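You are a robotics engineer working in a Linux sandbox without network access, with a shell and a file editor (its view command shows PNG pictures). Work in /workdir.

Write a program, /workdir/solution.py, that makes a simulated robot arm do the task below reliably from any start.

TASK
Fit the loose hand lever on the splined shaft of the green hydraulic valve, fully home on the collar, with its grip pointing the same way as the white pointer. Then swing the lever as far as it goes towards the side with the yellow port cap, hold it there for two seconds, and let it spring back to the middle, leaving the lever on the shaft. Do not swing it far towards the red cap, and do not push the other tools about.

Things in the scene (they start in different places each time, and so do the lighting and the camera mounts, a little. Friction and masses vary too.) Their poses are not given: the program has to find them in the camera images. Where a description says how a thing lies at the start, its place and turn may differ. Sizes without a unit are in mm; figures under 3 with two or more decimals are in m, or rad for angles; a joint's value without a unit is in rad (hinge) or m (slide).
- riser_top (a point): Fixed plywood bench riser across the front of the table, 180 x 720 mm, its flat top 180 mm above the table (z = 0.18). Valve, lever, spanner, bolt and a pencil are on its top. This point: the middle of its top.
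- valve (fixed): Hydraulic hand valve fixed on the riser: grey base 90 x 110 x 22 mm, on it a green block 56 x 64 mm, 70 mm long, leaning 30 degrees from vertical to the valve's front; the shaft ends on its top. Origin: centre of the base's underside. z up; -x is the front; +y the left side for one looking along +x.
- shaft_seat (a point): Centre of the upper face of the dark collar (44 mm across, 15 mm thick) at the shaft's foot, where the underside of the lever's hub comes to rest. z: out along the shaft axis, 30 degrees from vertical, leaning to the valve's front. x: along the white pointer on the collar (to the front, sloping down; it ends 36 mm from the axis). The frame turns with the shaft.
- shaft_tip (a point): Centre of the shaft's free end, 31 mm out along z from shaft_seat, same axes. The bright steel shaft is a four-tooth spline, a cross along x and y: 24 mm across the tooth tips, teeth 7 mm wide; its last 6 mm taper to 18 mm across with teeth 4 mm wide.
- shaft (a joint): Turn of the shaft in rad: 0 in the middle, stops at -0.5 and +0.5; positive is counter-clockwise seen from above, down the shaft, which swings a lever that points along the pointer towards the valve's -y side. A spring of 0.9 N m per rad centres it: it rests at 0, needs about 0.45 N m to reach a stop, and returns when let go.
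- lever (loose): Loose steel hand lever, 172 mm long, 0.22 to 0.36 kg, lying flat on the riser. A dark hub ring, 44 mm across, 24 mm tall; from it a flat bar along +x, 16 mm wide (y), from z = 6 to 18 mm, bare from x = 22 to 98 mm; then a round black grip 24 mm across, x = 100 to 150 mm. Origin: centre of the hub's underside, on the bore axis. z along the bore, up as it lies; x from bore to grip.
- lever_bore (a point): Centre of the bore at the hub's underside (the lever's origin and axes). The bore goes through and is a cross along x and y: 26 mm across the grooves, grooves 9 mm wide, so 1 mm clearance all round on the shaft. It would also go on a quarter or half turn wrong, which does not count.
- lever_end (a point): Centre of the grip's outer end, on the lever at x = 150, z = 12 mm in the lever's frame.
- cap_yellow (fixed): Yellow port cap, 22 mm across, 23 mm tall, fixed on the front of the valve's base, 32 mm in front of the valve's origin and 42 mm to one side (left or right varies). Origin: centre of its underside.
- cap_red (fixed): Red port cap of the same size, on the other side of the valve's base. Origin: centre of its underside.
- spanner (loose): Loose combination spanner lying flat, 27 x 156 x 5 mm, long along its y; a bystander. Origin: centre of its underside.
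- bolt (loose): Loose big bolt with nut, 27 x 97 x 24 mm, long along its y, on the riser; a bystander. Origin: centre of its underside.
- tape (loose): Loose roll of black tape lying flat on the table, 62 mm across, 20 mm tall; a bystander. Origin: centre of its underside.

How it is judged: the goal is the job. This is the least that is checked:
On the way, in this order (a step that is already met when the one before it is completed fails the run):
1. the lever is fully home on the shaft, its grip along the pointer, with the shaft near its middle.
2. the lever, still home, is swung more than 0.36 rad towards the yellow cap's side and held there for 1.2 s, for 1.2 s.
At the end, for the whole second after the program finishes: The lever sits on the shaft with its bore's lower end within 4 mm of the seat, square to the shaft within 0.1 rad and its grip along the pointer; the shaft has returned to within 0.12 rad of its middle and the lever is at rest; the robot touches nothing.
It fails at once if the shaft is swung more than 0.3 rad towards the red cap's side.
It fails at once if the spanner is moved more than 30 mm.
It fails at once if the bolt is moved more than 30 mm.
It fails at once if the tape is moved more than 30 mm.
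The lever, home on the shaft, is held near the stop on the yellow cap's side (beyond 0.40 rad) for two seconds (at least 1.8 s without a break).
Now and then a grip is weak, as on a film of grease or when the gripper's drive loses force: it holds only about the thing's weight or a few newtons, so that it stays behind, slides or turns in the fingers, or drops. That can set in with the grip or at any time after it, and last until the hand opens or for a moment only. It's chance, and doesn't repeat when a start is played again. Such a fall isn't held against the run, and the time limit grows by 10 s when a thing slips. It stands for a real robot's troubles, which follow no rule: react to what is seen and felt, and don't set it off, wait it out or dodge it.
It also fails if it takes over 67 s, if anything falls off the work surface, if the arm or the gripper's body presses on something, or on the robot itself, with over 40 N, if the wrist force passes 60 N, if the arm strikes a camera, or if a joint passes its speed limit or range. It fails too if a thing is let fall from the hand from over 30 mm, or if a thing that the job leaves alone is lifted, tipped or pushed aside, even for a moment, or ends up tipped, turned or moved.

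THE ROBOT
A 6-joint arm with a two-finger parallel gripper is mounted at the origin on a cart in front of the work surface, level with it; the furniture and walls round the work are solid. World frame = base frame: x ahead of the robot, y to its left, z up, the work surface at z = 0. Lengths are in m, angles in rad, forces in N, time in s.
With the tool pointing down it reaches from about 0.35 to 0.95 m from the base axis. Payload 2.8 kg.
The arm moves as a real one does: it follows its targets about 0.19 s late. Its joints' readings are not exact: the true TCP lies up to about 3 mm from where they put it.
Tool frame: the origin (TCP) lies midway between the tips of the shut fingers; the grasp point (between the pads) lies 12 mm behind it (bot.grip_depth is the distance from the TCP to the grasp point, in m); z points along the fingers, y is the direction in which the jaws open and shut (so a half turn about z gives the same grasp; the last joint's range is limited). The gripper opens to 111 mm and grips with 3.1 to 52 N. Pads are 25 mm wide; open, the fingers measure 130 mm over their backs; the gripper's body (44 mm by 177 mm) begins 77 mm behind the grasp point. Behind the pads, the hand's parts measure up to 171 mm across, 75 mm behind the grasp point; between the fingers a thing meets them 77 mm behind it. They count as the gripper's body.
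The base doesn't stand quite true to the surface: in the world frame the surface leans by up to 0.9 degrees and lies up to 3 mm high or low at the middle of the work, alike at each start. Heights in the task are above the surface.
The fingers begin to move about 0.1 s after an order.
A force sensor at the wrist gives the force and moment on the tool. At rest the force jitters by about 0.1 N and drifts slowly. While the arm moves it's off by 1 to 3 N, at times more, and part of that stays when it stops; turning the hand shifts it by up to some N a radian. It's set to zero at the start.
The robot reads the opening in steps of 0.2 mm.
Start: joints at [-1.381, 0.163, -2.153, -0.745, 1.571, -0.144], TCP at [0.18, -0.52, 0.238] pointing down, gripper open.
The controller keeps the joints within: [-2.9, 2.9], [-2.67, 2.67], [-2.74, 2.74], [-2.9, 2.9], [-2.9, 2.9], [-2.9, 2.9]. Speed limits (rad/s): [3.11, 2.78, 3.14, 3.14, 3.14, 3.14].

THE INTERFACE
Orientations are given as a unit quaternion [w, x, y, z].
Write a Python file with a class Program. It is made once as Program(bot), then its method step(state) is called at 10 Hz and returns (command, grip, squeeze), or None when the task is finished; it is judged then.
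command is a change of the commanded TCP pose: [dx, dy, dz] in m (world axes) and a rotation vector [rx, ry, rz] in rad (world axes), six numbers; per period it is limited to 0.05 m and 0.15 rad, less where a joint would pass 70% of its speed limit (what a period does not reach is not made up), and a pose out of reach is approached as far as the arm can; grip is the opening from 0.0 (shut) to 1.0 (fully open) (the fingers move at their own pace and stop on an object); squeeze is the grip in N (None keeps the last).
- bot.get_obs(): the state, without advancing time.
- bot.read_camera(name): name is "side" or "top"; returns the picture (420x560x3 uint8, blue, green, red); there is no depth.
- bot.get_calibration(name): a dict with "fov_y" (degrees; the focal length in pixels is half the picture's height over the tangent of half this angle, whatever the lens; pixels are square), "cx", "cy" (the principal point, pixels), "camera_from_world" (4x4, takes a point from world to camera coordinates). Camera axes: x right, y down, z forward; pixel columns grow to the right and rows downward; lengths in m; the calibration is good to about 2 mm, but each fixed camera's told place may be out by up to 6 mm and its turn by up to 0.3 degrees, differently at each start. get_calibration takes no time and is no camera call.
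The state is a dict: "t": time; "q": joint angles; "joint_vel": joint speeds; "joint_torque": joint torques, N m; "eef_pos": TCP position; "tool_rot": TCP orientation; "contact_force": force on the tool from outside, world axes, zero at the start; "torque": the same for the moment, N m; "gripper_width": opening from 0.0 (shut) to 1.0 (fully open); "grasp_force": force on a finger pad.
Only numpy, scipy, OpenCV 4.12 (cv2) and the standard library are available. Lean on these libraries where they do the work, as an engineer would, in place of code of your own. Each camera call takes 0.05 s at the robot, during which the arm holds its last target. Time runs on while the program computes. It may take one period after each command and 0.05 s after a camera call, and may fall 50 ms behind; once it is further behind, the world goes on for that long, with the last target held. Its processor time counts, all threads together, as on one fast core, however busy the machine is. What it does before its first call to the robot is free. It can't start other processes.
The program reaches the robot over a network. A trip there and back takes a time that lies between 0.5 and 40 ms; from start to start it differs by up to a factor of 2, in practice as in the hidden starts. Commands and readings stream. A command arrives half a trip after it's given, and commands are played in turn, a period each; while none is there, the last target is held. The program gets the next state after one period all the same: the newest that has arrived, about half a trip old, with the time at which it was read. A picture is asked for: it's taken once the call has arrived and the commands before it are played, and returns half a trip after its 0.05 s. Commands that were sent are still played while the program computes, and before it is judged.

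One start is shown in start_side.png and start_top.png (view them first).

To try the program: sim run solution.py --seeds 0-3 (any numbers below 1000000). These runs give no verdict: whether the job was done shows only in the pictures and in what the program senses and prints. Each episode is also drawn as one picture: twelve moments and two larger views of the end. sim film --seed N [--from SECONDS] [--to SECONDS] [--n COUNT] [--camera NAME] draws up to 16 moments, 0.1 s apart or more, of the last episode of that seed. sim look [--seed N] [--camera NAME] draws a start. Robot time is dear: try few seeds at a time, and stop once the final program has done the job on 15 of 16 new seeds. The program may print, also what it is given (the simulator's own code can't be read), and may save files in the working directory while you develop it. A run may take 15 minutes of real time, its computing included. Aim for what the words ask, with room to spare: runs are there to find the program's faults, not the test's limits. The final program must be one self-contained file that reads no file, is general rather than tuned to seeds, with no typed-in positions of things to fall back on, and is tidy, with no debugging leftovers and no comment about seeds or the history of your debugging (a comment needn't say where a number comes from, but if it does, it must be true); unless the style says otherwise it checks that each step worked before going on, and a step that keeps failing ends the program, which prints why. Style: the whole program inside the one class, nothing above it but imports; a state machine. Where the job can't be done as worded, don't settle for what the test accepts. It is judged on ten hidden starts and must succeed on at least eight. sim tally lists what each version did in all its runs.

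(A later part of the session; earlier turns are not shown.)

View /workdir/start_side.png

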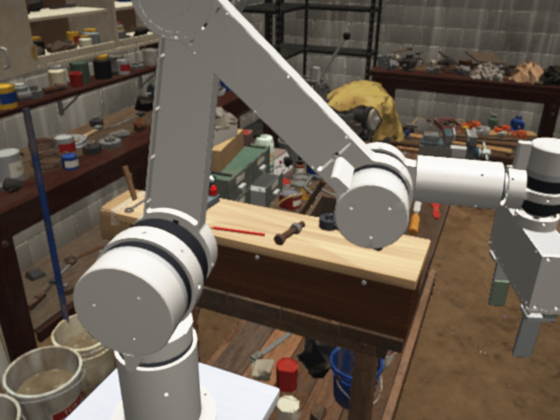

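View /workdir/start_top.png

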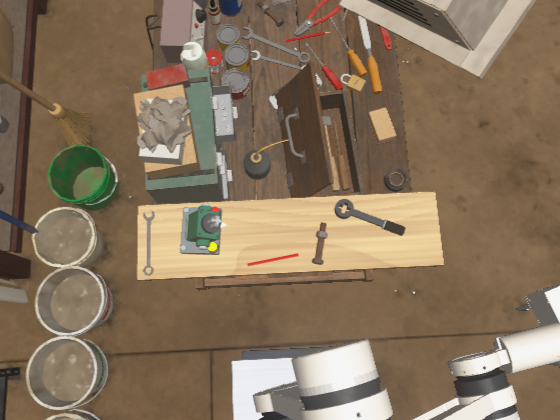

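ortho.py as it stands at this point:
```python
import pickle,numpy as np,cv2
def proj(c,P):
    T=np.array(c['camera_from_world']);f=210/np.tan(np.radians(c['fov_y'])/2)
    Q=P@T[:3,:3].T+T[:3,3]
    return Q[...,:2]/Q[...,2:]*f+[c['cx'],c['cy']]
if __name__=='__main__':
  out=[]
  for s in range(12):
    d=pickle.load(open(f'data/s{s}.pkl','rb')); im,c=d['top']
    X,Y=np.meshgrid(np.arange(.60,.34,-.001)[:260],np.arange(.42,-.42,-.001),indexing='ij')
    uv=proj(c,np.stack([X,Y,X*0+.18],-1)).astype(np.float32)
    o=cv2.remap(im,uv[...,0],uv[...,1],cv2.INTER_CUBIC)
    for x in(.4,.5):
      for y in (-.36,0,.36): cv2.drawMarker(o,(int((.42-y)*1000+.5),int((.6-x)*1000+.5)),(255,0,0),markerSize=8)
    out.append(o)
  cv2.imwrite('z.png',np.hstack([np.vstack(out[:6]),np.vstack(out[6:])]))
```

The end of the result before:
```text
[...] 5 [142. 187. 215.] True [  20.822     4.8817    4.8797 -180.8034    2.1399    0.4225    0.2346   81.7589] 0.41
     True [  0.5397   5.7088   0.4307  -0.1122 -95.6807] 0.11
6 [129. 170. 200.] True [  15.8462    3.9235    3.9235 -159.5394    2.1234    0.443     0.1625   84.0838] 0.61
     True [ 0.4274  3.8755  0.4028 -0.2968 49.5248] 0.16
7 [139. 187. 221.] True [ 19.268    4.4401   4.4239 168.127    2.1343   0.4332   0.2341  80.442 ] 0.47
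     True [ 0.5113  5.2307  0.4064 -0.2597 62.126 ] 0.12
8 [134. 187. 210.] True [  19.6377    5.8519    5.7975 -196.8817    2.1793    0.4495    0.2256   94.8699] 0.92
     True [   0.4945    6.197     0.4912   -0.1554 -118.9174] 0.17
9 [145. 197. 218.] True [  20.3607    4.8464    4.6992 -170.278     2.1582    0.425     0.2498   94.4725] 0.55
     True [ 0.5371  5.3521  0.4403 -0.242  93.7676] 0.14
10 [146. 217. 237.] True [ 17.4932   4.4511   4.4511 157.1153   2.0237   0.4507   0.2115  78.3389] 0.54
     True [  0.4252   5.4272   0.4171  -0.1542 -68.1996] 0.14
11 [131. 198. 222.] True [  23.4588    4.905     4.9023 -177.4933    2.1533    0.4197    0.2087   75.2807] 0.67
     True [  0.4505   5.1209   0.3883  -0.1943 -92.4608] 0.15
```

```bash
cd /workdir; cat > parts/exp.py <<'E'

    def step(self, obs):
        self.obs = obs
        self.tool = self._pose(obs["eef_pos"], Rotation.from_quat(obs["tool_rot"], scalar_first=True).as_rotvec())
        if not hasattr(self,'g'):
            self.g=self.run(); self.target=self.tool.copy(); self.grip=1; self.squeeze=52; self.state='x'
        goal=next(self.g,None)
        if goal is None: return None
        c=np.r_[goal[:3,3]-self.target[:3,3],Rotation.from_matrix(goal[:3,:3]@self.target[:3,:3].T).as_rotvec()]
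        self.target=goal
        return c,self.grip,self.squeeze
    def _wait(self,s):
        for _ in range(round(s/self.DT)): yield self.target
    def _move(self,goal,speed=.25,turn=1.0):
        down=np.diag([1.,-1,-1])
        a,b=(np.r_[p[:3,3],Rotation.from_matrix(p[:3,:3]@down).as_euler('ZYX')] for p in(self.target,goal))
        n=int(np.ceil(max(np.linalg.norm((b-a)[:3])/speed,np.linalg.norm((b-a)[3:])/turn,.3)/self.DT))
        for k in range(1,n+1):
            x=a+(b-a)*(1-np.cos(np.pi*k/n))/2
            p=self._pose(x[:3]);p[:3,:3]=Rotation.from_euler('ZYX',x[3:]).as_matrix()@down
            yield p
    def _touch(self,d,dist,v,thr):
        f0=self.obs['contact_force']
        for k in range(int(dist/v/self.DT)):
            yield self._pose(d*v*self.DT)@self.target
            if (f0-self.obs['contact_force'])@d>thr: return True
    def snap(self):
        self.bot.read_camera('side'); return self.bot.read_camera('top')
    def run(self):
        P=self._pose
        im=self.bot.read_camera('top')
        self.riser_centre,self.riser_mask,self.wood=self._find_riser(im)
        seat,sg=self._find_valve(im); L=self._find_lever(im); self.seat=seat
        print(seat[:3,3],L[:3,3])
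        G=min((P((.055,0,.002),r) for r in((np.pi,0,0),(0,np.pi,0))),key=lambda g:(L@g)[1,0])
        self.hand_in_lever=G
        self.state='up';yield from self._move(P((0,0,.1))@self.target)
        self.grip=.5
        self.state='over';yield from self._move(P((0,0,.08))@L@G)
        self.state='down';yield from self._move(P((0,0,.01))@L@G,.1)
        yield from self._wait(.5)
        self.state='touch';print((yield from self._touch(np.array([0,0,-1.]),.025,.01,3)),self.tool[:3,3])
        t=self.target.copy();t[2,3]=self.tool[2,3]+.002
        yield t
        yield from self._wait(.4)
        self.state='close';self.grip=0;yield from self._wait(1.2);self.snap()
        self.state='lift';yield from self._move(P((0,0,.05))@self.target,.08)
        yield from self._wait(.5);self.snap()
        self.state='carry'
        yield from self._move(seat@P((.07,0,.075))@G)
        self.state='sight';yield from self._wait(.8);self.snap()
        yield from self._move(seat@P((.014,0,.05))@G,.08)
        self.state='hover';yield from self._wait(.8);self.snap()
        self.state='probe';print((yield from self._touch(-seat[:3,2],.035,.006,2)),(np.linalg.inv(seat)@self.tool@np.linalg.inv(G))[:3,3])
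        self.state='rest';yield from self._wait(.8);self.snap()
        self.state='back';yield from self._move(seat@P((.014,0,.05))@G,.03)
        yield from self._wait(.5);self.snap()
E
cat > parts/dev.py <<'E'


import pickle as _pk, time as _tm
_Base = Program
class _Bot:
    def __init__(s, bot, p): s.b = bot; s.p = p
    def __getattr__(s, n): return getattr(s.b, n)
    def read_camera(s, n):
        im = s.b.read_camera(n); s.p._ims.append((n, s.p.obs['t'], s.p._name(), im, s.p.tool.copy(), getattr(s.p,'hand_in_lever',None))); return im
class Program(_Base):
    def _name(s): return getattr(s.state, '__name__', s.state)
    def __init__(s, bot):
        s._log = []; s._ims = []; s._cal = {n: bot.get_calibration(n) for n in ('top', 'side')}
        s._key = '%06d' % int(abs(np.array(s._cal['top']['camera_from_world'])[0, 3]) * 1e7 % 1e6); print('key', s._key)
        np.set_printoptions(precision=4, suppress=True, linewidth=160, legacy='1.25')
        super().__init__(_Bot(bot, s))
    def step(s, st):
        t = _tm.process_time()
        r = super().step(st)
        s._log.append(dict(st, state=s._name(), tool=s.tool.copy(), target=s.target.copy(), seat=getattr(s,'seat',None), G=getattr(s,'hand_in_lever',None), cpu=_tm.process_time() - t))
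        if r is None or len(s._log) % 20 == 0:
            _pk.dump((s._log, s._ims, s._cal), open(f'logs/{s._key}.pkl', 'wb'))
        return r
E
cat parts/head.py parts/vision.py parts/exp.py parts/dev.py > e1.py; sim run e1.py --seeds 0
cat > show.py <<'E'
import pickle,sys,numpy as np
from scipy.spatial.transform import Rotation as R
log,ims,cal=pickle.load(open(f'logs/{sys.argv[1]}.pkl','rb'))
t0,t1=(float(sys.argv[2]),float(sys.argv[3])) if len(sys.argv)>2 else (0,99)
loc=len(sys.argv)>4
f=lambda v,p='%6.1f':' '.join(p%x for x in v)
for l in log:
  if t0<=l['t']<=t1:
    S=l['seat'] if loc else np.eye(4);Si=np.linalg.inv(S);Gi=np.linalg.inv(l['G']) if loc else np.eye(4)
    a=Si@l['tool']@Gi;b=Si@l['target']@Gi
    print('%5.2f %-8s'%(l['t'],str(l['state'])[:8]),f(a[:3,3]*1e3),'|e',f((b-a)[:3,3]*1e3,'%5.1f'),'|F',f(Si[:3,:3]@l['contact_force'],'%5.1f'),'|M',f(Si[:3,:3]@l['torque'],'%5.2f'),'|w %.1f %.0f'%(l['gripper_width']*111,l['grasp_force']),f(R.from_matrix(a[:3,:3]).as_rotvec(),'%.3f') if loc else '')
E
python3 show.py 893111
```

```text
seed 0: stopped at 5.74 s: the force at the wrist passed 60 N (5.74 s, 0.57 s of it while the program computed)
  peaks (forces smoothed over 0.04 s; joint_speed as a share of its limit): {'wrist_N': 61.35, 'joint_speed': 0.33}
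  printed:
    key 893111
    [0.4377 0.1984 0.284 ] [ 0.4464 -0.1782  0.18  ]
    True [ 0.4486 -0.2337  0.1783]
seed 0 drawn, picture: /workdir/pics/film_13_0.png
1 run
 0.00 up        180.1 -519.2  237.9 |e   0.0   0.0   9.5 |F   0.0   0.0   0.0 |M -0.00 -0.00  0.00 |w 111.0 0 
 0.73 up        180.1 -519.2  237.9 |e  -0.0  -0.0  34.6 |F  -0.1   0.1  -0.1 |M -0.00  0.01  0.01 |w 111.0 0 
 0.83 up        179.9 -518.3  237.6 |e   0.1  -0.9  65.7 |F  -0.8  -0.4  -0.4 |M  0.00  0.01  0.01 |w 111.0 0 
 0.93 up        179.7 -517.1  245.2 |e   0.4  -2.1  83.2 |F  -0.3  -0.3  -3.0 |M -0.01  0.01  0.00 |w 111.0 0 
 1.03 up        179.9 -518.2  266.8 |e   0.2  -1.0  71.1 |F   0.4   1.1   0.4 |M -0.02  0.00  0.02 |w 111.0 0 
 1.13 over      180.2 -519.6  295.3 |e   2.5   3.1  41.9 |F   0.8   1.1  -0.2 |M -0.01  0.01 -0.00 |w 111.0 0 
 1.23 over      180.3 -520.2  319.5 |e  10.0  11.9  15.5 |F  -0.0   0.5   0.6 |M -0.02  0.00 -0.01 |w 111.0 0 
 1.33 over      180.2 -519.5  331.6 |e  22.5  24.3  -0.1 |F  -1.1   0.2   0.6 |M -0.01 -0.00  0.01 |w 106.8 0 
 1.43 over      182.2 -516.3  333.8 |e  37.2  38.9  -7.1 |F  -0.4  -0.8  -0.6 |M  0.01  0.06  0.02 |w 95.7 0 
 1.53 over      190.4 -510.5  335.4 |e  49.3  54.8 -14.4 |F  -1.4   0.1   0.3 |M -0.06  0.04  0.01 |w 83.6 0 
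 1.63 over      202.4 -495.9  330.7 |e  60.5  64.9 -16.2 |F  -0.2  -0.1   1.1 |M -0.02  0.04 -0.00 |w 71.2 0 
 1.73 over      218.5 -478.9  326.4 |e  69.5  74.8 -19.1 |F   0.9   0.9   0.0 |M -0.02  0.02  0.00 |w 59.2 0 
 1.83 over      238.3 -458.4  321.4 |e  75.9  82.2 -21.4 |F  -0.4   0.2   0.1 |M -0.01  0.03 -0.00 |w 55.9 0 
 1.93 over      261.0 -434.7  315.4 |e  79.4  86.4 -22.9 |F   1.7  -0.1   0.8 |M -0.03  0.04 -0.02 |w 55.5 0 
 2.03 over      285.7 -408.9  308.9 |e  79.8  87.5 -23.4 |F   1.8   0.7   0.4 |M -0.01  0.02 -0.02 |w 55.5 0 
 2.13 over      311.5 -381.8  301.9 |e  77.2  85.1 -23.1 |F  -1.1   0.2   1.3 |M  0.00 -0.01 -0.01 |w 55.5 0 
 2.23 over      337.2 -354.4  295.7 |e  71.8  79.4 -22.6 |F  -0.1   1.0   0.4 |M  0.01 -0.02 -0.00 |w 55.5 0 
 2.33 over      362.2 -328.1  291.8 |e  63.4  70.9 -23.4 |F   0.7   2.7   0.6 |M  0.01 -0.01 -0.00 |w 55.5 0 
 2.43 over      385.3 -303.4  285.9 |e  52.7  59.4 -21.1 |F   1.0   0.7  -1.8 |M  0.02 -0.02 -0.01 |w 55.5 0 
 2.53 over      405.5 -281.5  279.6 |e  40.2  45.6 -16.8 |F  -3.3  -0.2   0.4 |M  0.03  0.00 -0.00 |w 55.5 0 
 2.63 over      422.0 -262.9  273.9 |e  26.3  29.8 -11.9 |F   0.3  -0.1  -0.1 |M  0.04 -0.05  0.01 |w 55.5 0 
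 2.73 down      433.7 -248.3  268.7 |e  14.6  15.2 -10.1 |F   1.3   1.4  -2.0 |M  0.04 -0.03 -0.01 |w 55.5 0 
 2.83 down      440.8 -238.7  264.9 |e   7.4   5.6 -16.1 |F   0.5   1.2  -0.3 |M  0.05 -0.01 -0.01 |w 55.5 0 
 2.93 down      445.5 -235.1  263.5 |e   2.7   1.9 -28.7 |F   0.4   0.8  -0.1 |M  0.03 -0.03 -0.00 |w 55.5 0 
 3.03 down      449.2 -235.6  261.7 |e  -0.9   2.4 -42.5 |F   0.8  -0.8   1.8 |M  0.00 -0.02  0.01 |w 55.5 0 
 3.13 down      449.6 -235.3  252.2 |e  -1.4   2.1 -47.1 |F  -0.2   0.0   0.1 |M -0.01  0.01 -0.01 |w 55.5 0 
 3.23 down      449.7 -235.1  239.0 |e  -1.4   2.0 -43.5 |F   0.7  -0.7  -0.3 |M  0.01 -0.00 -0.01 |w 55.5 0 
 3.33 down      449.7 -235.0  224.3 |e  -1.4   1.9 -32.3 |F   0.6  -0.7  -0.8 |M  0.01  0.02 -0.02 |w 55.5 0 
 3.43 down      449.3 -234.8  210.3 |e  -1.1   1.7 -18.3 |F  -0.2   0.1   0.8 |M  0.00  0.02  0.02 |w 55.5 0 
 3.53 down      448.9 -234.5  199.9 |e  -0.6   1.3  -7.9 |F   0.8   0.3  -1.7 |M  0.02  0.01 -0.00 |w 55.5 0 
 3.63 down      448.5 -234.4  194.8 |e  -0.2   1.3  -2.8 |F  -0.6  -0.3  -1.6 |M -0.02 -0.00 -0.01 |w 55.5 0 
 3.73 down      448.5 -234.5  193.9 |e  -0.3   1.3  -1.9 |F   0.0   0.0  -0.4 |M  0.01  0.00  0.00 |w 55.5 0 
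 3.83 down      448.8 -234.0  194.1 |e  -0.6   0.9  -2.1 |F   0.1  -0.3   0.1 |M  0.01 -0.01 -0.01 |w 55.5 0 
 3.93 touch     448.9 -233.7  194.0 |e  -0.6   0.5  -3.0 |F  -0.2   0.0  -0.5 |M -0.01  0.02  0.00 |w 55.5 0 
 4.03 touch     448.8 -233.6  193.8 |e  -0.5   0.4  -3.8 |F  -0.4   0.2   0.3 |M  0.01  0.01 -0.00 |w 55.5 0 
 4.13 touch     448.6 -233.5  193.0 |e  -0.4   0.4  -4.0 |F   0.2  -1.0   0.1 |M  0.00 -0.02 -0.01 |w 55.5 0 
 4.23 touch     448.5 -233.6  191.8 |e  -0.2   0.4  -3.8 |F   0.3  -0.3   0.1 |M -0.01  0.00  0.00 |w 55.5 0 
 4.33 touch     448.4 -233.5  190.6 |e  -0.1   0.4  -3.6 |F  -0.1   0.1  -0.2 |M -0.01  0.01  0.01 |w 55.5 0 
 4.43 touch     448.3 -233.5  189.6 |e  -0.1   0.3  -3.6 |F  -0.3   0.2  -0.3 |M -0.00  0.02  0.01 |w 55.5 0 
 4.53 touch     448.4 -233.5  188.6 |e  -0.1   0.3  -3.6 |F   0.1   0.3  -0.4 |M  0.01  0.00 -0.00 |w 55.5 0
```

```bash
cd /workdir; python3 - <<'E'
s=open('parts/exp.py').read()
a=s.index("        self.state='touch'");b=s.index("        self.state='close'")
s=s[:a]+s[b:]
s=s.replace("P((0,0,.01))@L@G,.1","L@G,.07").replace("(.055,0,.002)","(.055,0,.004)").replace(".035,.006,2",".03,.004,1.5").replace("seat@P((.014,0,.05))@G,.08","seat@P((.014,0,.043))@G,.06")
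open('parts/exp.py','w').write(s)
s=open('parts/dev.py').read()
s=s.replace("s.p._ims.append((n, s.p.obs['t'], s.p._name(), im, s.p.tool.copy(), getattr(s.p,'hand_in_lever',None)))","s.p._w((n, s.p.obs['t'], s.p._name(), im, s.p.tool.copy(), getattr(s.p,'hand_in_lever',None)))").replace("s._log.append(","s._w(")
s=s[:s.index("        if r is None or")]+"        return r\n    def _w(s, o): _pk.dump(o, s._f); s._f.flush()\n"
s=s.replace("        super().__init__","        s._f = open(f'logs/{s._key}.pkl', 'wb'); s._w(s._cal)\n        super().__init__")
open('parts/dev.py','w').write(s)
open('ld.py','w').write('''import pickle
def ld(k):
    f=open(f'logs/{k}.pkl','rb');o=[]
    try:
        while 1:o.append(pickle.load(f))
    except EOFError:pass
    return [x for x in o[1:] if isinstance(x,dict)],[x for x in o if isinstance(x,tuple)],o[0]
''')
s=open('show.py').read().replace("log,ims,cal=pickle.load(open(f'logs/{sys.argv[1]}.pkl','rb'))","from ld import ld\nlog,ims,cal=ld(sys.argv[1])");open('show.py','w').write(s)
E
cat parts/head.py parts/vision.py parts/exp.py parts/dev.py > e1.py; sim run e1.py --seeds 0; python3 show.py 893111 3.4 7; python3 show.py 893111 7 30 l
cat > zi.py <<'E'
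import sys,cv2,numpy as np
from ld import ld
from ortho import proj
log,ims,cal=ld(sys.argv[1]);rows={}
for n,t,st,im,T,G in ims:
    if G is None: continue
    c=proj(cal[n],(T@np.linalg.inv(G))[:3,3])
    o=cv2.resize(cv2.getRectSubPix(im,(140,140),tuple(np.round(c)+.5)),None,fx=3,fy=3,interpolation=cv2.INTER_CUBIC)
    cv2.putText(o,f'{st} {t:.1f}',(5,20),0,.6,(255,255,0),2);rows.setdefault(n,[]).append(o)
a=sum(rows.values(),[]);a+=[a[0]*0]*(-len(a)%4)
cv2.imwrite('z.png',np.vstack([np.hstack(a[i:i+4]) for i in range(0,len(a),4)]))
E
python3 zi.py 893111
```

View /workdir/z.png

```text
seed 0: ran (17.7 s, 0.58 s of it while the program computed)
  peaks (forces smoothed over 0.04 s; joint_speed as a share of its limit): {'wrist_N': 9.12, 'joint_speed': 0.33}
  printed:
    key 893111
    [0.4377 0.1984 0.284 ] [ 0.4464 -0.1782  0.18  ]
    True [0.0139 0.0003 0.0338]
seed 0 drawn, picture: /workdir/pics/film_14_0.png
1 run
 3.45 down      448.8 -234.2  236.1 |e  -0.6   1.1 -32.1 |F  -0.5   0.0   1.0 |M  0.01 -0.00  0.01 |w 55.5 0 
 3.55 down      448.8 -234.2  226.0 |e  -0.6   1.0 -30.3 |F   0.5  -0.8  -0.9 |M  0.02  0.00 -0.01 |w 55.5 0 
 3.65 down      448.8 -234.2  215.8 |e  -0.5   1.0 -26.5 |F  -0.6  -0.1  -0.7 |M  0.03  0.01  0.01 |w 55.5 0 
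 3.75 down      448.7 -234.1  206.1 |e  -0.4   0.9 -20.7 |F   0.0   0.1  -0.5 |M -0.01  0.01  0.02 |w 55.5 0 
 3.85 down      448.5 -234.0  197.6 |e  -0.3   0.8 -13.6 |F   0.7  -0.2   0.1 |M -0.00  0.02 -0.01 |w 55.5 0 
 3.95 down      448.4 -233.8  191.0 |e  -0.1   0.7  -7.0 |F  -0.1   0.5  -0.6 |M  0.01 -0.00  0.02 |w 55.5 0 
 4.05 down      448.2 -233.7  186.8 |e   0.1   0.6  -2.8 |F   0.1   0.2  -0.2 |M  0.03 -0.00  0.01 |w 55.5 0 
 4.15 down      448.2 -233.7  185.2 |e   0.0   0.6  -1.2 |F  -0.0   0.1  -0.2 |M  0.02 -0.01 -0.01 |w 55.5 0 
 4.25 down      448.3 -234.0  185.2 |e  -0.1   0.8  -1.2 |F   0.2  -0.0   0.2 |M -0.00  0.00 -0.00 |w 55.5 0 
 4.35 down      448.3 -234.1  185.3 |e  -0.1   0.9  -1.3 |F   0.2  -0.0  -0.0 |M  0.01 -0.01 -0.00 |w 55.5 0 
 4.45 close     448.5 -233.6  185.3 |e  -0.3   0.5  -1.3 |F   0.3   0.4  -0.3 |M  0.01 -0.01  0.00 |w 55.5 0 
 4.55 close     448.6 -233.4  185.3 |e  -0.4   0.3  -1.3 |F   0.3   0.2   0.1 |M  0.02 -0.01  0.02 |w 55.5 0 
 4.65 close     448.6 -233.4  184.9 |e  -0.3   0.2  -0.9 |F   0.3   0.2  -0.2 |M  0.01  0.01  0.01 |w 51.3 0 
 4.75 close     448.5 -233.3  184.5 |e  -0.2   0.2  -0.5 |F   0.0  -0.3   0.3 |M -0.01  0.01  0.00 |w 40.2 0 
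 4.85 close     448.4 -233.3  184.4 |e  -0.2   0.2  -0.4 |F   0.1  -0.2  -0.1 |M  0.00 -0.00  0.00 |w 28.1 0 
 4.95 close     448.4 -233.3  184.4 |e  -0.2   0.2  -0.4 |F  -1.4   0.1  -1.3 |M -0.05  0.41  0.34 |w 15.9 38 
 5.05 close     448.4 -233.3  184.4 |e  -0.2   0.2  -0.4 |F  -0.2   0.1  -1.0 |M -0.06 -0.00  0.02 |w 15.7 52 
 5.15 close     448.4 -233.3  184.4 |e  -0.2   0.2  -0.4 |F  -0.1   0.1  -1.2 |M -0.03 -0.01  0.01 |w 15.7 52 
 5.25 close     448.4 -233.3  184.4 |e  -0.2   0.2  -0.4 |F  -0.2  -0.2  -1.2 |M -0.05 -0.00  0.01 |w 15.7 52 
 5.35 close     448.5 -233.3  184.4 |e  -0.2   0.2  -0.4 |F   0.1   0.3  -0.8 |M -0.04 -0.00  0.00 |w 15.7 52 
 5.45 close     448.4 -233.3  184.4 |e  -0.2   0.2  -0.4 |F  -0.0   0.1  -1.0 |M -0.05 -0.00 -0.01 |w 15.7 52 
 5.55 close     448.5 -233.3  184.4 |e  -0.2   0.2  -0.4 |F   0.0  -0.1  -0.9 |M -0.07  0.00 -0.01 |w 15.7 52 
 5.65 lift      448.4 -233.3  184.4 |e  -0.2   0.2   2.1 |F  -0.2   0.2  -1.0 |M -0.05 -0.00  0.01 |w 15.7 52 
 5.92 lift      448.4 -233.3  184.4 |e  -0.2   0.2   9.0 |F   0.1   0.2  -1.1 |M -0.07  0.01 -0.01 |w 15.7 52 
 6.03 lift      448.4 -233.3  184.4 |e  -0.2   0.2  19.0 |F   0.1   0.1  -1.1 |M -0.05 -0.01  0.02 |w 15.7 52 
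 6.12 lift      447.6 -232.7  184.4 |e   0.6  -0.4  30.1 |F   1.7  -1.3   5.3 |M -0.42 -0.43 -0.01 |w 15.7 52 
 6.22 lift      444.7 -230.5  187.1 |e   3.6  -2.6  37.5 |F  -1.2  -0.8  -4.1 |M -0.03  0.05 -0.00 |w 15.7 52 
 6.33 lift      445.8 -231.4  198.5 |e   2.5  -1.8  33.0 |F  -1.1  -0.9  -1.3 |M -0.06 -0.03 -0.01 |w 15.7 52 
 6.42 lift      446.4 -231.8  210.0 |e   1.9  -1.4  24.0 |F  -1.2  -0.2  -3.8 |M -0.03  0.02 -0.00 |w 15.7 52 
 6.53 lift      446.5 -232.0  219.8 |e   1.7  -1.2  14.2 |F  -0.8  -1.1  -2.9 |M -0.06 -0.01  0.01 |w 15.7 52 
 6.62 lift      447.0 -232.2  227.4 |e   1.3  -0.9   6.6 |F  -0.6   0.1  -2.4 |M -0.04  0.00 -0.01 |w 15.7 52 
 6.72 lift      447.7 -232.7  231.8 |e   0.6  -0.4   2.2 |F   0.6   0.0  -2.2 |M -0.03 -0.02  0.00 |w 15.7 52 
 6.83 lift      447.8 -232.9  232.8 |e   0.4  -0.3   1.2 |F   0.1   0.2  -2.9 |M -0.05  0.02  0.01 |w 15.7 52 
 6.92 lift      447.9 -232.9  233.0 |e   0.3  -0.2   1.0 |F  -0.4   0.5  -3.1 |M -0.04  0.02  0.01 |w 15.7 52 
 7.03 carry     340.2  106.6  133.1 |e  -5.1  -1.6  -0.3 |F   1.5  -0.1  -2.8 |M  0.00 -0.04 -0.01 |w 15.7 52 -0.081 -0.520 0.291
 7.29 carry     339.6  107.0  134.3 |e -18.5  -7.3  -4.7 |F   1.2  -0.2  -2.9 |M  0.01 -0.04  0.02 |w 15.7 52 -0.078 -0.521 0.292
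 7.39 carry     338.8  106.4  134.0 |e -39.7 -15.3  -9.3 |F   0.9  -0.1  -1.9 |M  0.04 -0.06  0.03 |w 15.7 52 -0.079 -0.518 0.290
 7.49 carry     334.3  104.7  133.6 |e -63.6 -24.7 -15.3 |F   1.6  -0.1  -1.7 |M  0.03 -0.17  0.02 |w 15.7 52 -0.077 -0.506 0.278
 7.59 carry     321.0  101.9  132.9 |e -83.3 -34.7 -21.7 |F   2.3   0.8  -2.1 |M  0.08 -0.19  0.05 |w 15.7 52 -0.072 -0.483 0.262
 7.69 carry     299.9   95.0  129.2 |e -97.3 -41.6 -25.7 |F   1.5  -1.3  -1.6 |M  0.05 -0.20  0.04 |w 15.7 52 -0.067 -0.446 0.240
 7.79 carry     272.5   84.9  123.4 |e -104.7 -45.2 -27.4 |F   0.5   0.2  -2.2 |M  0.06 -0.26  0.02 |w 15.7 52 -0.062 -0.395 0.211
 7.89 carry     240.6   73.2  116.9 |e -104.9 -46.3 -27.9 |F  -0.8   1.1  -2.1 |M  0.03 -0.30  0.02 |w 15.7 52 -0.054 -0.336 0.177
 7.99 carry     206.4   60.3  110.0 |e -98.0 -44.5 -26.8 |F   3.7  -2.4  -1.5 |M  0.03 -0.35  0.02 |w 15.7 52 -0.043 -0.273 0.141
 8.09 carry     172.3   47.1  103.1 |e -84.8 -39.9 -24.3 |F   0.1  -0.8  -1.6 |M  0.02 -0.39  0.01 |w 15.7 52 -0.031 -0.208 0.106
 8.19 carry     140.6   34.5   96.6 |e -66.2 -32.7 -20.6 |F  -0.8  -1.0  -2.7 |M -0.01 -0.44  0.01 |w 15.7 52 -0.018 -0.147 0.074
 8.29 carry     113.5   23.2   90.8 |e -43.5 -23.2 -15.8 |F   0.8   1.8  -3.3 |M -0.00 -0.49 -0.01 |w 15.7 52 -0.007 -0.094 0.047
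 8.39 sight      93.1   12.7   85.1 |e -23.1 -12.7 -10.1 |F   0.3   0.0  -0.8 |M -0.03 -0.50  0.01 |w 15.7 52 -0.004 -0.052 0.024
 8.49 sight      79.9    6.1   81.6 |e  -9.9  -6.1  -6.6 |F   0.2  -0.8  -1.9 |M -0.05 -0.56  0.01 |w 15.7 52 -0.001 -0.025 0.010
 8.59 sight      73.4    3.2   79.6 |e  -3.4  -3.2  -4.6 |F   1.4   0.0  -2.7 |M -0.01 -0.57  0.00 |w 15.7 52 0.002 -0.011 0.004
 8.69 sight      71.6    1.6   77.5 |e  -1.6  -1.6  -2.5 |F   1.6  -0.1  -2.3 |M -0.01 -0.65 -0.00 |w 15.7 52 0.001 -0.005 0.000
 8.79 sight      70.8    1.0   76.6 |e  -0.8  -1.0  -1.6 |F   1.3   0.6  -2.4 |M  0.01 -0.63  0.02 |w 15.7 52 0.000 -0.003 -0.001
 8.89 sight      70.5    0.7   76.1 |e  -0.5  -0.7  -1.1 |F   1.5   0.1  -2.1 |M -0.00 -0.65  0.02 |w 15.7 52 -0.000 -0.002 -0.001
 8.99 sight      70.3    0.5   75.8 |e  -0.3  -0.5  -0.8 |F   1.4   0.1  -1.8 |M  0.01 -0.66  0.02 |w 15.7 52 -0.000 -0.002 -0.001
 9.09 sight      70.2    0.4   75.7 |e  -0.2  -0.4  -0.7 |F   1.5  -0.2  -1.9 |M  0.01 -0.66  0.01 |w 15.7 52 -0.001 -0.002 -0.001
 9.19 sight      70.1    0.3   75.6 |e  -1.3  -0.3  -1.3 |F   1.7   0.1  -1.9 |M  0.01 -0.64  0.02 |w 15.7 52 -0.001 -0.002 -0.000
 9.47 sight      70.1    0.2   75.5 |e  -4.6  -0.2  -3.0 |F   1.6   0.2  -1.9 |M  0.01 -0.66 -0.01 |w 15.7 52 -0.001 -0.001 -0.000
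 9.57 sight      69.7    0.2   75.4 |e  -9.4  -0.2  -6.0 |F   1.6   0.3  -1.9 |M -0.00 -0.70  0.01 |w 15.7 52 -0.000 -0.002 -0.000
 9.67 sight      68.1    0.3   75.2 |e -14.4  -0.3  -9.5 |F   2.0   0.3  -1.3 |M -0.00 -0.68 -0.02 |w 15.7 52 0.002 -0.002 0.000
 9.77 sight      64.0    0.3   74.6 |e -18.1  -0.3 -13.3 |F   1.2  -0.2  -2.0 |M -0.00 -0.65  0.00 |w 15.7 52 0.005 -0.002 0.002
 9.87 sight      58.8    0.4   72.2 |e -20.8  -0.4 -15.5 |F   1.8  -0.3  -2.0 |M  0.00 -0.65 -0.01 |w 15.7 52 0.006 -0.002 0.003
 9.97 sight      52.9    0.3   67.7 |e -22.6  -0.3 -15.3 |F   2.1  -1.6  -3.0 |M  0.00 -0.69 -0.00 |w 15.7 52 0.004 -0.002 0.002
10.07 sight      46.1    0.3   62.5 |e -22.5  -0.3 -14.0 |F   1.1   0.2  -3.4 |M  0.01 -0.67  0.00 |w 15.7 52 0.001 -0.002 0.001
10.17 sight      38.7    0.2   57.7 |e -20.3  -0.2 -12.1 |F   0.7  -0.8  -3.1 |M  0.02 -0.66 -0.00 |w 15.7 52 -0.000 -0.002 0.000
10.27 sight      31.3    0.2   53.3 |e -16.2  -0.2  -9.7 |F   2.1  -0.7  -2.5 |M  0.01 -0.64 -0.00 |w 15.7 52 -0.001 -0.001 0.000
10.37 sight      24.8    0.1   49.5 |e -10.8  -0.1  -6.5 |F   2.3   0.4  -2.3 |M  0.01 -0.63  0.01 |w 15.7 52 -0.001 -0.001 0.000
10.47 hover      19.6    0.0   46.6 |e  -5.6  -0.0  -3.6 |F   0.5   0.6  -2.8 |M  0.02 -0.64  0.01 |w 15.7 52 -0.001 -0.001 0.001
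10.57 hover      16.2   -0.0   44.6 |e  -2.2   0.0  -1.6 |F   1.5   0.1  -2.0 |M  0.00 -0.64  0.00 |w 15.7 52 -0.002 -0.000 0.001
10.67 hover      14.6    0.0   43.9 |e  -0.6  -0.0  -0.9 |F   1.2   0.7  -1.7 |M  0.01 -0.64 -0.01 |w 15.7 52 -0.001 -0.000 0.000
10.77 hover      14.0    0.2   43.9 |e   0.0  -0.2  -0.9 |F   1.3  -0.1  -1.7 |M  0.00 -0.65 -0.00 |w 15.7 52 -0.000 -0.000 0.000
10.87 hover      13.8    0.3   44.0 |e   0.2  -0.3  -1.0 |F   1.4   0.1  -2.0 |M -0.01 -0.65 -0.00 |w 15.7 52 0.000 0.000 0.000
10.97 hover      13.7    0.3   44.0 |e   0.3  -0.3  -1.0 |F   1.2   0.0  -2.0 |M  0.01 -0.67  0.00 |w 15.7 52 0.000 0.000 0.000
11.07 hover      13.7    0.3   44.0 |e   0.3  -0.3  -1.0 |F   1.2   0.2  -2.2 |M  0.01 -0.65  0.01 |w 15.7 52 0.000 0.000 0.000
11.17 hover      13.6    0.2   44.0 |e   0.4  -0.2  -1.0 |F   1.4  -0.2  -2.0 |M  0.00 -0.67  0.01 |w 15.7 52 0.000 0.000 0.000
11.27 probe      13.8    0.2   43.9 |e   0.2  -0.2  -1.3 |F   1.4   0.0  -2.1 |M  0.00 -0.66  0.00 |w 15.7 52 0.000 -0.001 0.000
11.54 probe      14.1    0.2   43.4 |e  -0.1  -0.2  -1.2 |F   1.5  -0.0  -2.3 |M  0.01 -0.66  0.01 |w 15.7 52 -0.001 -0.001 -0.000
11.64 probe      14.1    0.2   43.3 |e  -0.1  -0.2  -1.5 |F   1.1  -0.2  -1.6 |M -0.01 -0.62  0.01 |w 15.7 52 -0.001 -0.001 -0.000
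11.74 probe      13.9    0.5   43.5 |e   0.1  -0.5  -2.1 |F   1.4   0.7  -1.7 |M  0.05 -0.63 -0.00 |w 15.7 52 0.001 -0.002 0.000
11.84 probe      14.2    0.1   42.6 |e  -0.2  -0.1  -1.6 |F   1.8   0.1  -2.1 |M  0.01 -0.66  0.01 |w 15.7 52 -0.001 -0.002 0.000
11.94 probe      14.2    0.1   42.2 |e  -0.2  -0.1  -1.6 |F   1.2   0.5  -2.5 |M  0.01 -0.66 -0.00 |w 15.7 52 -0.001 -0.002 -0.000
12.04 probe      14.1    0.1   41.9 |e  -0.1  -0.1  -1.7 |F   1.5   0.3  -2.3 |M  0.01 -0.66  0.01 |w 15.7 52 -0.000 -0.002 -0.000
12.14 probe      14.1    0.2   41.6 |e  -0.1  -0.2  -1.8 |F   1.5   0.5  -2.5 |M  0.02 -0.64  0.01 |w 15.7 52 -0.000 -0.002 0.000
12.24 probe      14.1    0.2   41.2 |e  -0.1  -0.2  -1.8 |F   1.3   0.3  -2.6 |M -0.00 -0.65  0.01 |w 15.7 52 -0.000 -0.002 -0.000
12.34 probe      14.1    0.2   40.8 |e  -0.1  -0.2  -1.8 |F   1.2   0.2  -2.3 |M -0.01 -0.64  0.01 |w 15.7 52 -0.000 -0.002 -0.000
12.44 probe      14.1    0.2   40.4 |e  -0.1  -0.2  -1.8 |F   1.0  -0.3  -2.2 |M -0.00 -0.65  0.00 |w 15.7 52 -0.000 -0.002 0.000
12.54 probe      14.0    0.2   40.0 |e  -0.0  -0.2  -1.8 |F   1.1   0.2  -2.3 |M  0.02 -0.65  0.00 |w 15.7 52 -0.000 -0.002 -0.000
12.64 probe      14.0    0.2   39.6 |e  -0.0  -0.2  -1.8 |F   1.0   0.1  -2.1 |M  0.01 -0.63 -0.01 |w 15.7 52 -0.000 -0.002 -0.000
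12.74 probe      14.1    0.2   39.3 |e  -0.1  -0.2  -1.9 |F   1.2   0.2  -1.9 |M -0.00 -0.66  0.02 |w 15.7 52 -0.000 -0.002 0.000
12.84 probe      14.0    0.2   38.8 |e  -0.0  -0.2  -1.8 |F   1.1   0.2  -2.1 |M  0.03 -0.64  0.01 |w 15.7 52 -0.000 -0.001 0.000
12.94 probe      14.0    0.2   38.4 |e  -0.0  -0.2  -1.8 |F   1.3   0.3  -2.1 |M  0.02 -0.66  0.00 |w 15.7 52 -0.000 -0.001 -0.000
13.04 probe      14.0    0.2   38.0 |e  -0.0  -0.2  -1.8 |F   1.1   0.5  -1.9 |M  0.03 -0.65 -0.00 |w 15.7 52 -0.000 -0.001 0.000
13.14 probe      14.0    0.2   37.6 |e  -0.0  -0.2  -1.8 |F   1.3   0.6  -1.9 |M  0.01 -0.65  0.01 |w 15.7 52 -0.000 -0.001 -0.000
13.24 probe      14.0    0.2   37.2 |e  -0.0  -0.2  -1.8 |F   1.3   0.3  -2.1 |M  0.01 -0.66  0.00 |w 15.7 52 -0.000 -0.001 -0.000
13.34 probe      14.0    0.2   36.8 |e  -0.0  -0.2  -1.8 |F   1.3   0.2  -2.0 |M  0.01 -0.65  0.00 |w 15.7 52 -0.000 -0.001 0.000
13.44 probe      14.0    0.2   36.4 |e  -0.0  -0.2  -1.8 |F   1.1  -0.4  -2.1 |M  0.00 -0.65  0.01 |w 15.7 52 -0.000 -0.001 -0.000
13.54 probe      14.0    0.2   36.1 |e  -0.0  -0.2  -1.9 |F   1.2  -0.3  -2.1 |M -0.02 -0.65 -0.01 |w 15.7 52 -0.000 -0.001 -0.000
13.64 probe      14.0    0.2   35.6 |e  -0.0  -0.2  -1.8 |F   1.7  -0.0  -2.2 |M  0.01 -0.65 -0.00 |w 15.7 52 -0.000 -0.001 0.000
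13.74 probe      14.0    0.2   35.3 |e   0.0  -0.2  -1.9 |F   1.4   0.1  -2.0 |M  0.01 -0.67 -0.01 |w 15.7 52 -0.000 -0.001 -0.000
13.84 probe      14.0    0.2   34.9 |e   0.0  -0.2  -1.9 |F   1.5   0.1  -2.0 |M  0.00 -0.65 -0.02 |w 15.7 52 -0.000 -0.001 -0.000
13.94 probe      14.0    0.2   34.4 |e   0.0  -0.2  -1.8 |F   1.4  -0.3  -2.0 |M -0.01 -0.66 -0.01 |w 15.7 52 -0.000 -0.001 0.000
14.04 probe      14.0    0.2   34.1 |e   0.0  -0.2  -1.9 |F   1.1  -0.2  -2.0 |M  0.00 -0.64  0.00 |w 15.7 52 -0.000 -0.001 -0.000
14.14 rest       13.9    0.3   33.8 |e   0.1  -0.3  -1.6 |F   1.5  -0.3  -0.6 |M -0.05 -0.57  0.01 |w 15.7 52 0.000 -0.001 -0.000
14.24 rest       13.8    0.4   33.5 |e   0.2  -0.4  -1.3 |F   1.8  -0.4   1.4 |M -0.10 -0.56  0.04 |w 15.7 52 0.001 -0.001 0.001
14.34 rest       13.8    0.5   33.3 |e   0.2  -0.5  -1.1 |F   2.3  -0.9   3.0 |M -0.18 -0.53  0.08 |w 15.7 52 0.001 -0.001 0.000
14.44 rest       13.8    0.5   33.2 |e   0.2  -0.5  -1.0 |F   2.4  -0.6   3.5 |M -0.15 -0.53  0.06 |w 15.7 52 0.001 -0.001 0.000
14.54 rest       13.8    0.5   33.2 |e   0.2  -0.5  -1.0 |F   2.7  -0.3   4.0 |M -0.10 -0.52  0.03 |w 15.7 52 0.001 -0.001 0.000
14.64 rest       13.8    0.5   33.2 |e   0.2  -0.5  -1.0 |F   3.0  -0.1   4.1 |M -0.05 -0.53  0.03 |w 15.7 52 0.001 -0.001 0.000
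14.74 rest       13.9    0.4   33.1 |e   0.1  -0.4  -0.9 |F   1.9   0.0   4.1 |M -0.02 -0.34  0.01 |w 15.7 52 0.001 -0.001 -0.000
14.84 rest       13.8    0.4   33.1 |e   0.2  -0.4  -0.9 |F   2.5   0.3   4.5 |M  0.02 -0.46 -0.00 |w 15.7 52 0.001 -0.001 -0.000
14.94 back       13.9    0.4   33.1 |e   0.1  -0.4   0.3 |F   2.6   0.3   4.6 |M  0.02 -0.45 -0.02 |w 15.7 52 0.001 -0.001 -0.000
15.21 back       13.9    0.4   33.1 |e   0.1  -0.4   3.6 |F   2.8   0.3   4.5 |M  0.03 -0.49 -0.00 |w 15.7 52 0.001 -0.001 -0.000
15.31 back       13.9    0.4   33.1 |e   0.1  -0.4   8.0 |F   2.6   0.3   4.6 |M  0.04 -0.49  0.00 |w 15.7 52 0.001 -0.001 -0.000
15.41 back       14.1   -0.1   32.7 |e  -0.1   0.1  12.9 |F   0.3   2.5   8.7 |M  0.37  0.18 -0.14 |w 15.7 52 -0.002 -0.001 -0.001
15.51 back       14.9   -2.9   31.8 |e  -0.9   2.9  17.0 |F   2.1   2.4   8.1 |M  0.50 -0.05 -0.16 |w 15.7 52 -0.011 -0.002 -0.001
15.61 back       15.0   -4.6   34.1 |e  -1.0   4.6  15.9 |F   1.5   0.6  -2.8 |M -0.00 -0.67  0.02 |w 15.7 52 -0.016 -0.003 -0.000
15.71 back       14.6   -3.6   39.9 |e  -0.6   3.6  10.1 |F   0.5   1.0  -1.6 |M  0.01 -0.64  0.04 |w 15.7 52 -0.012 -0.003 0.000
15.81 back       14.0   -1.7   45.9 |e  -0.0   1.7   4.1 |F   1.1   0.1  -1.7 |M  0.01 -0.64  0.02 |w 15.7 52 -0.005 -0.003 0.001
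15.91 back       14.0   -0.8   48.8 |e   0.0   0.8   1.2 |F   0.9   0.0  -2.8 |M  0.01 -0.64  0.00 |w 15.7 52 -0.001 -0.002 0.001
16.01 back       14.3   -0.4   49.6 |e  -0.3   0.4   0.4 |F   0.9  -0.2  -2.2 |M  0.02 -0.64  0.01 |w 15.7 52 -0.001 -0.002 -0.000
16.11 back       14.5   -0.2   49.8 |e  -0.5   0.2   0.2 |F   1.2  -0.0  -2.5 |M  0.01 -0.64  0.02 |w 15.7 52 -0.002 -0.002 -0.001
16.21 back       14.5    0.0   50.0 |e  -0.5  -0.0   0.0 |F   1.4  -0.1  -2.5 |M  0.01 -0.63  0.01 |w 15.7 52 -0.001 -0.002 -0.001
```

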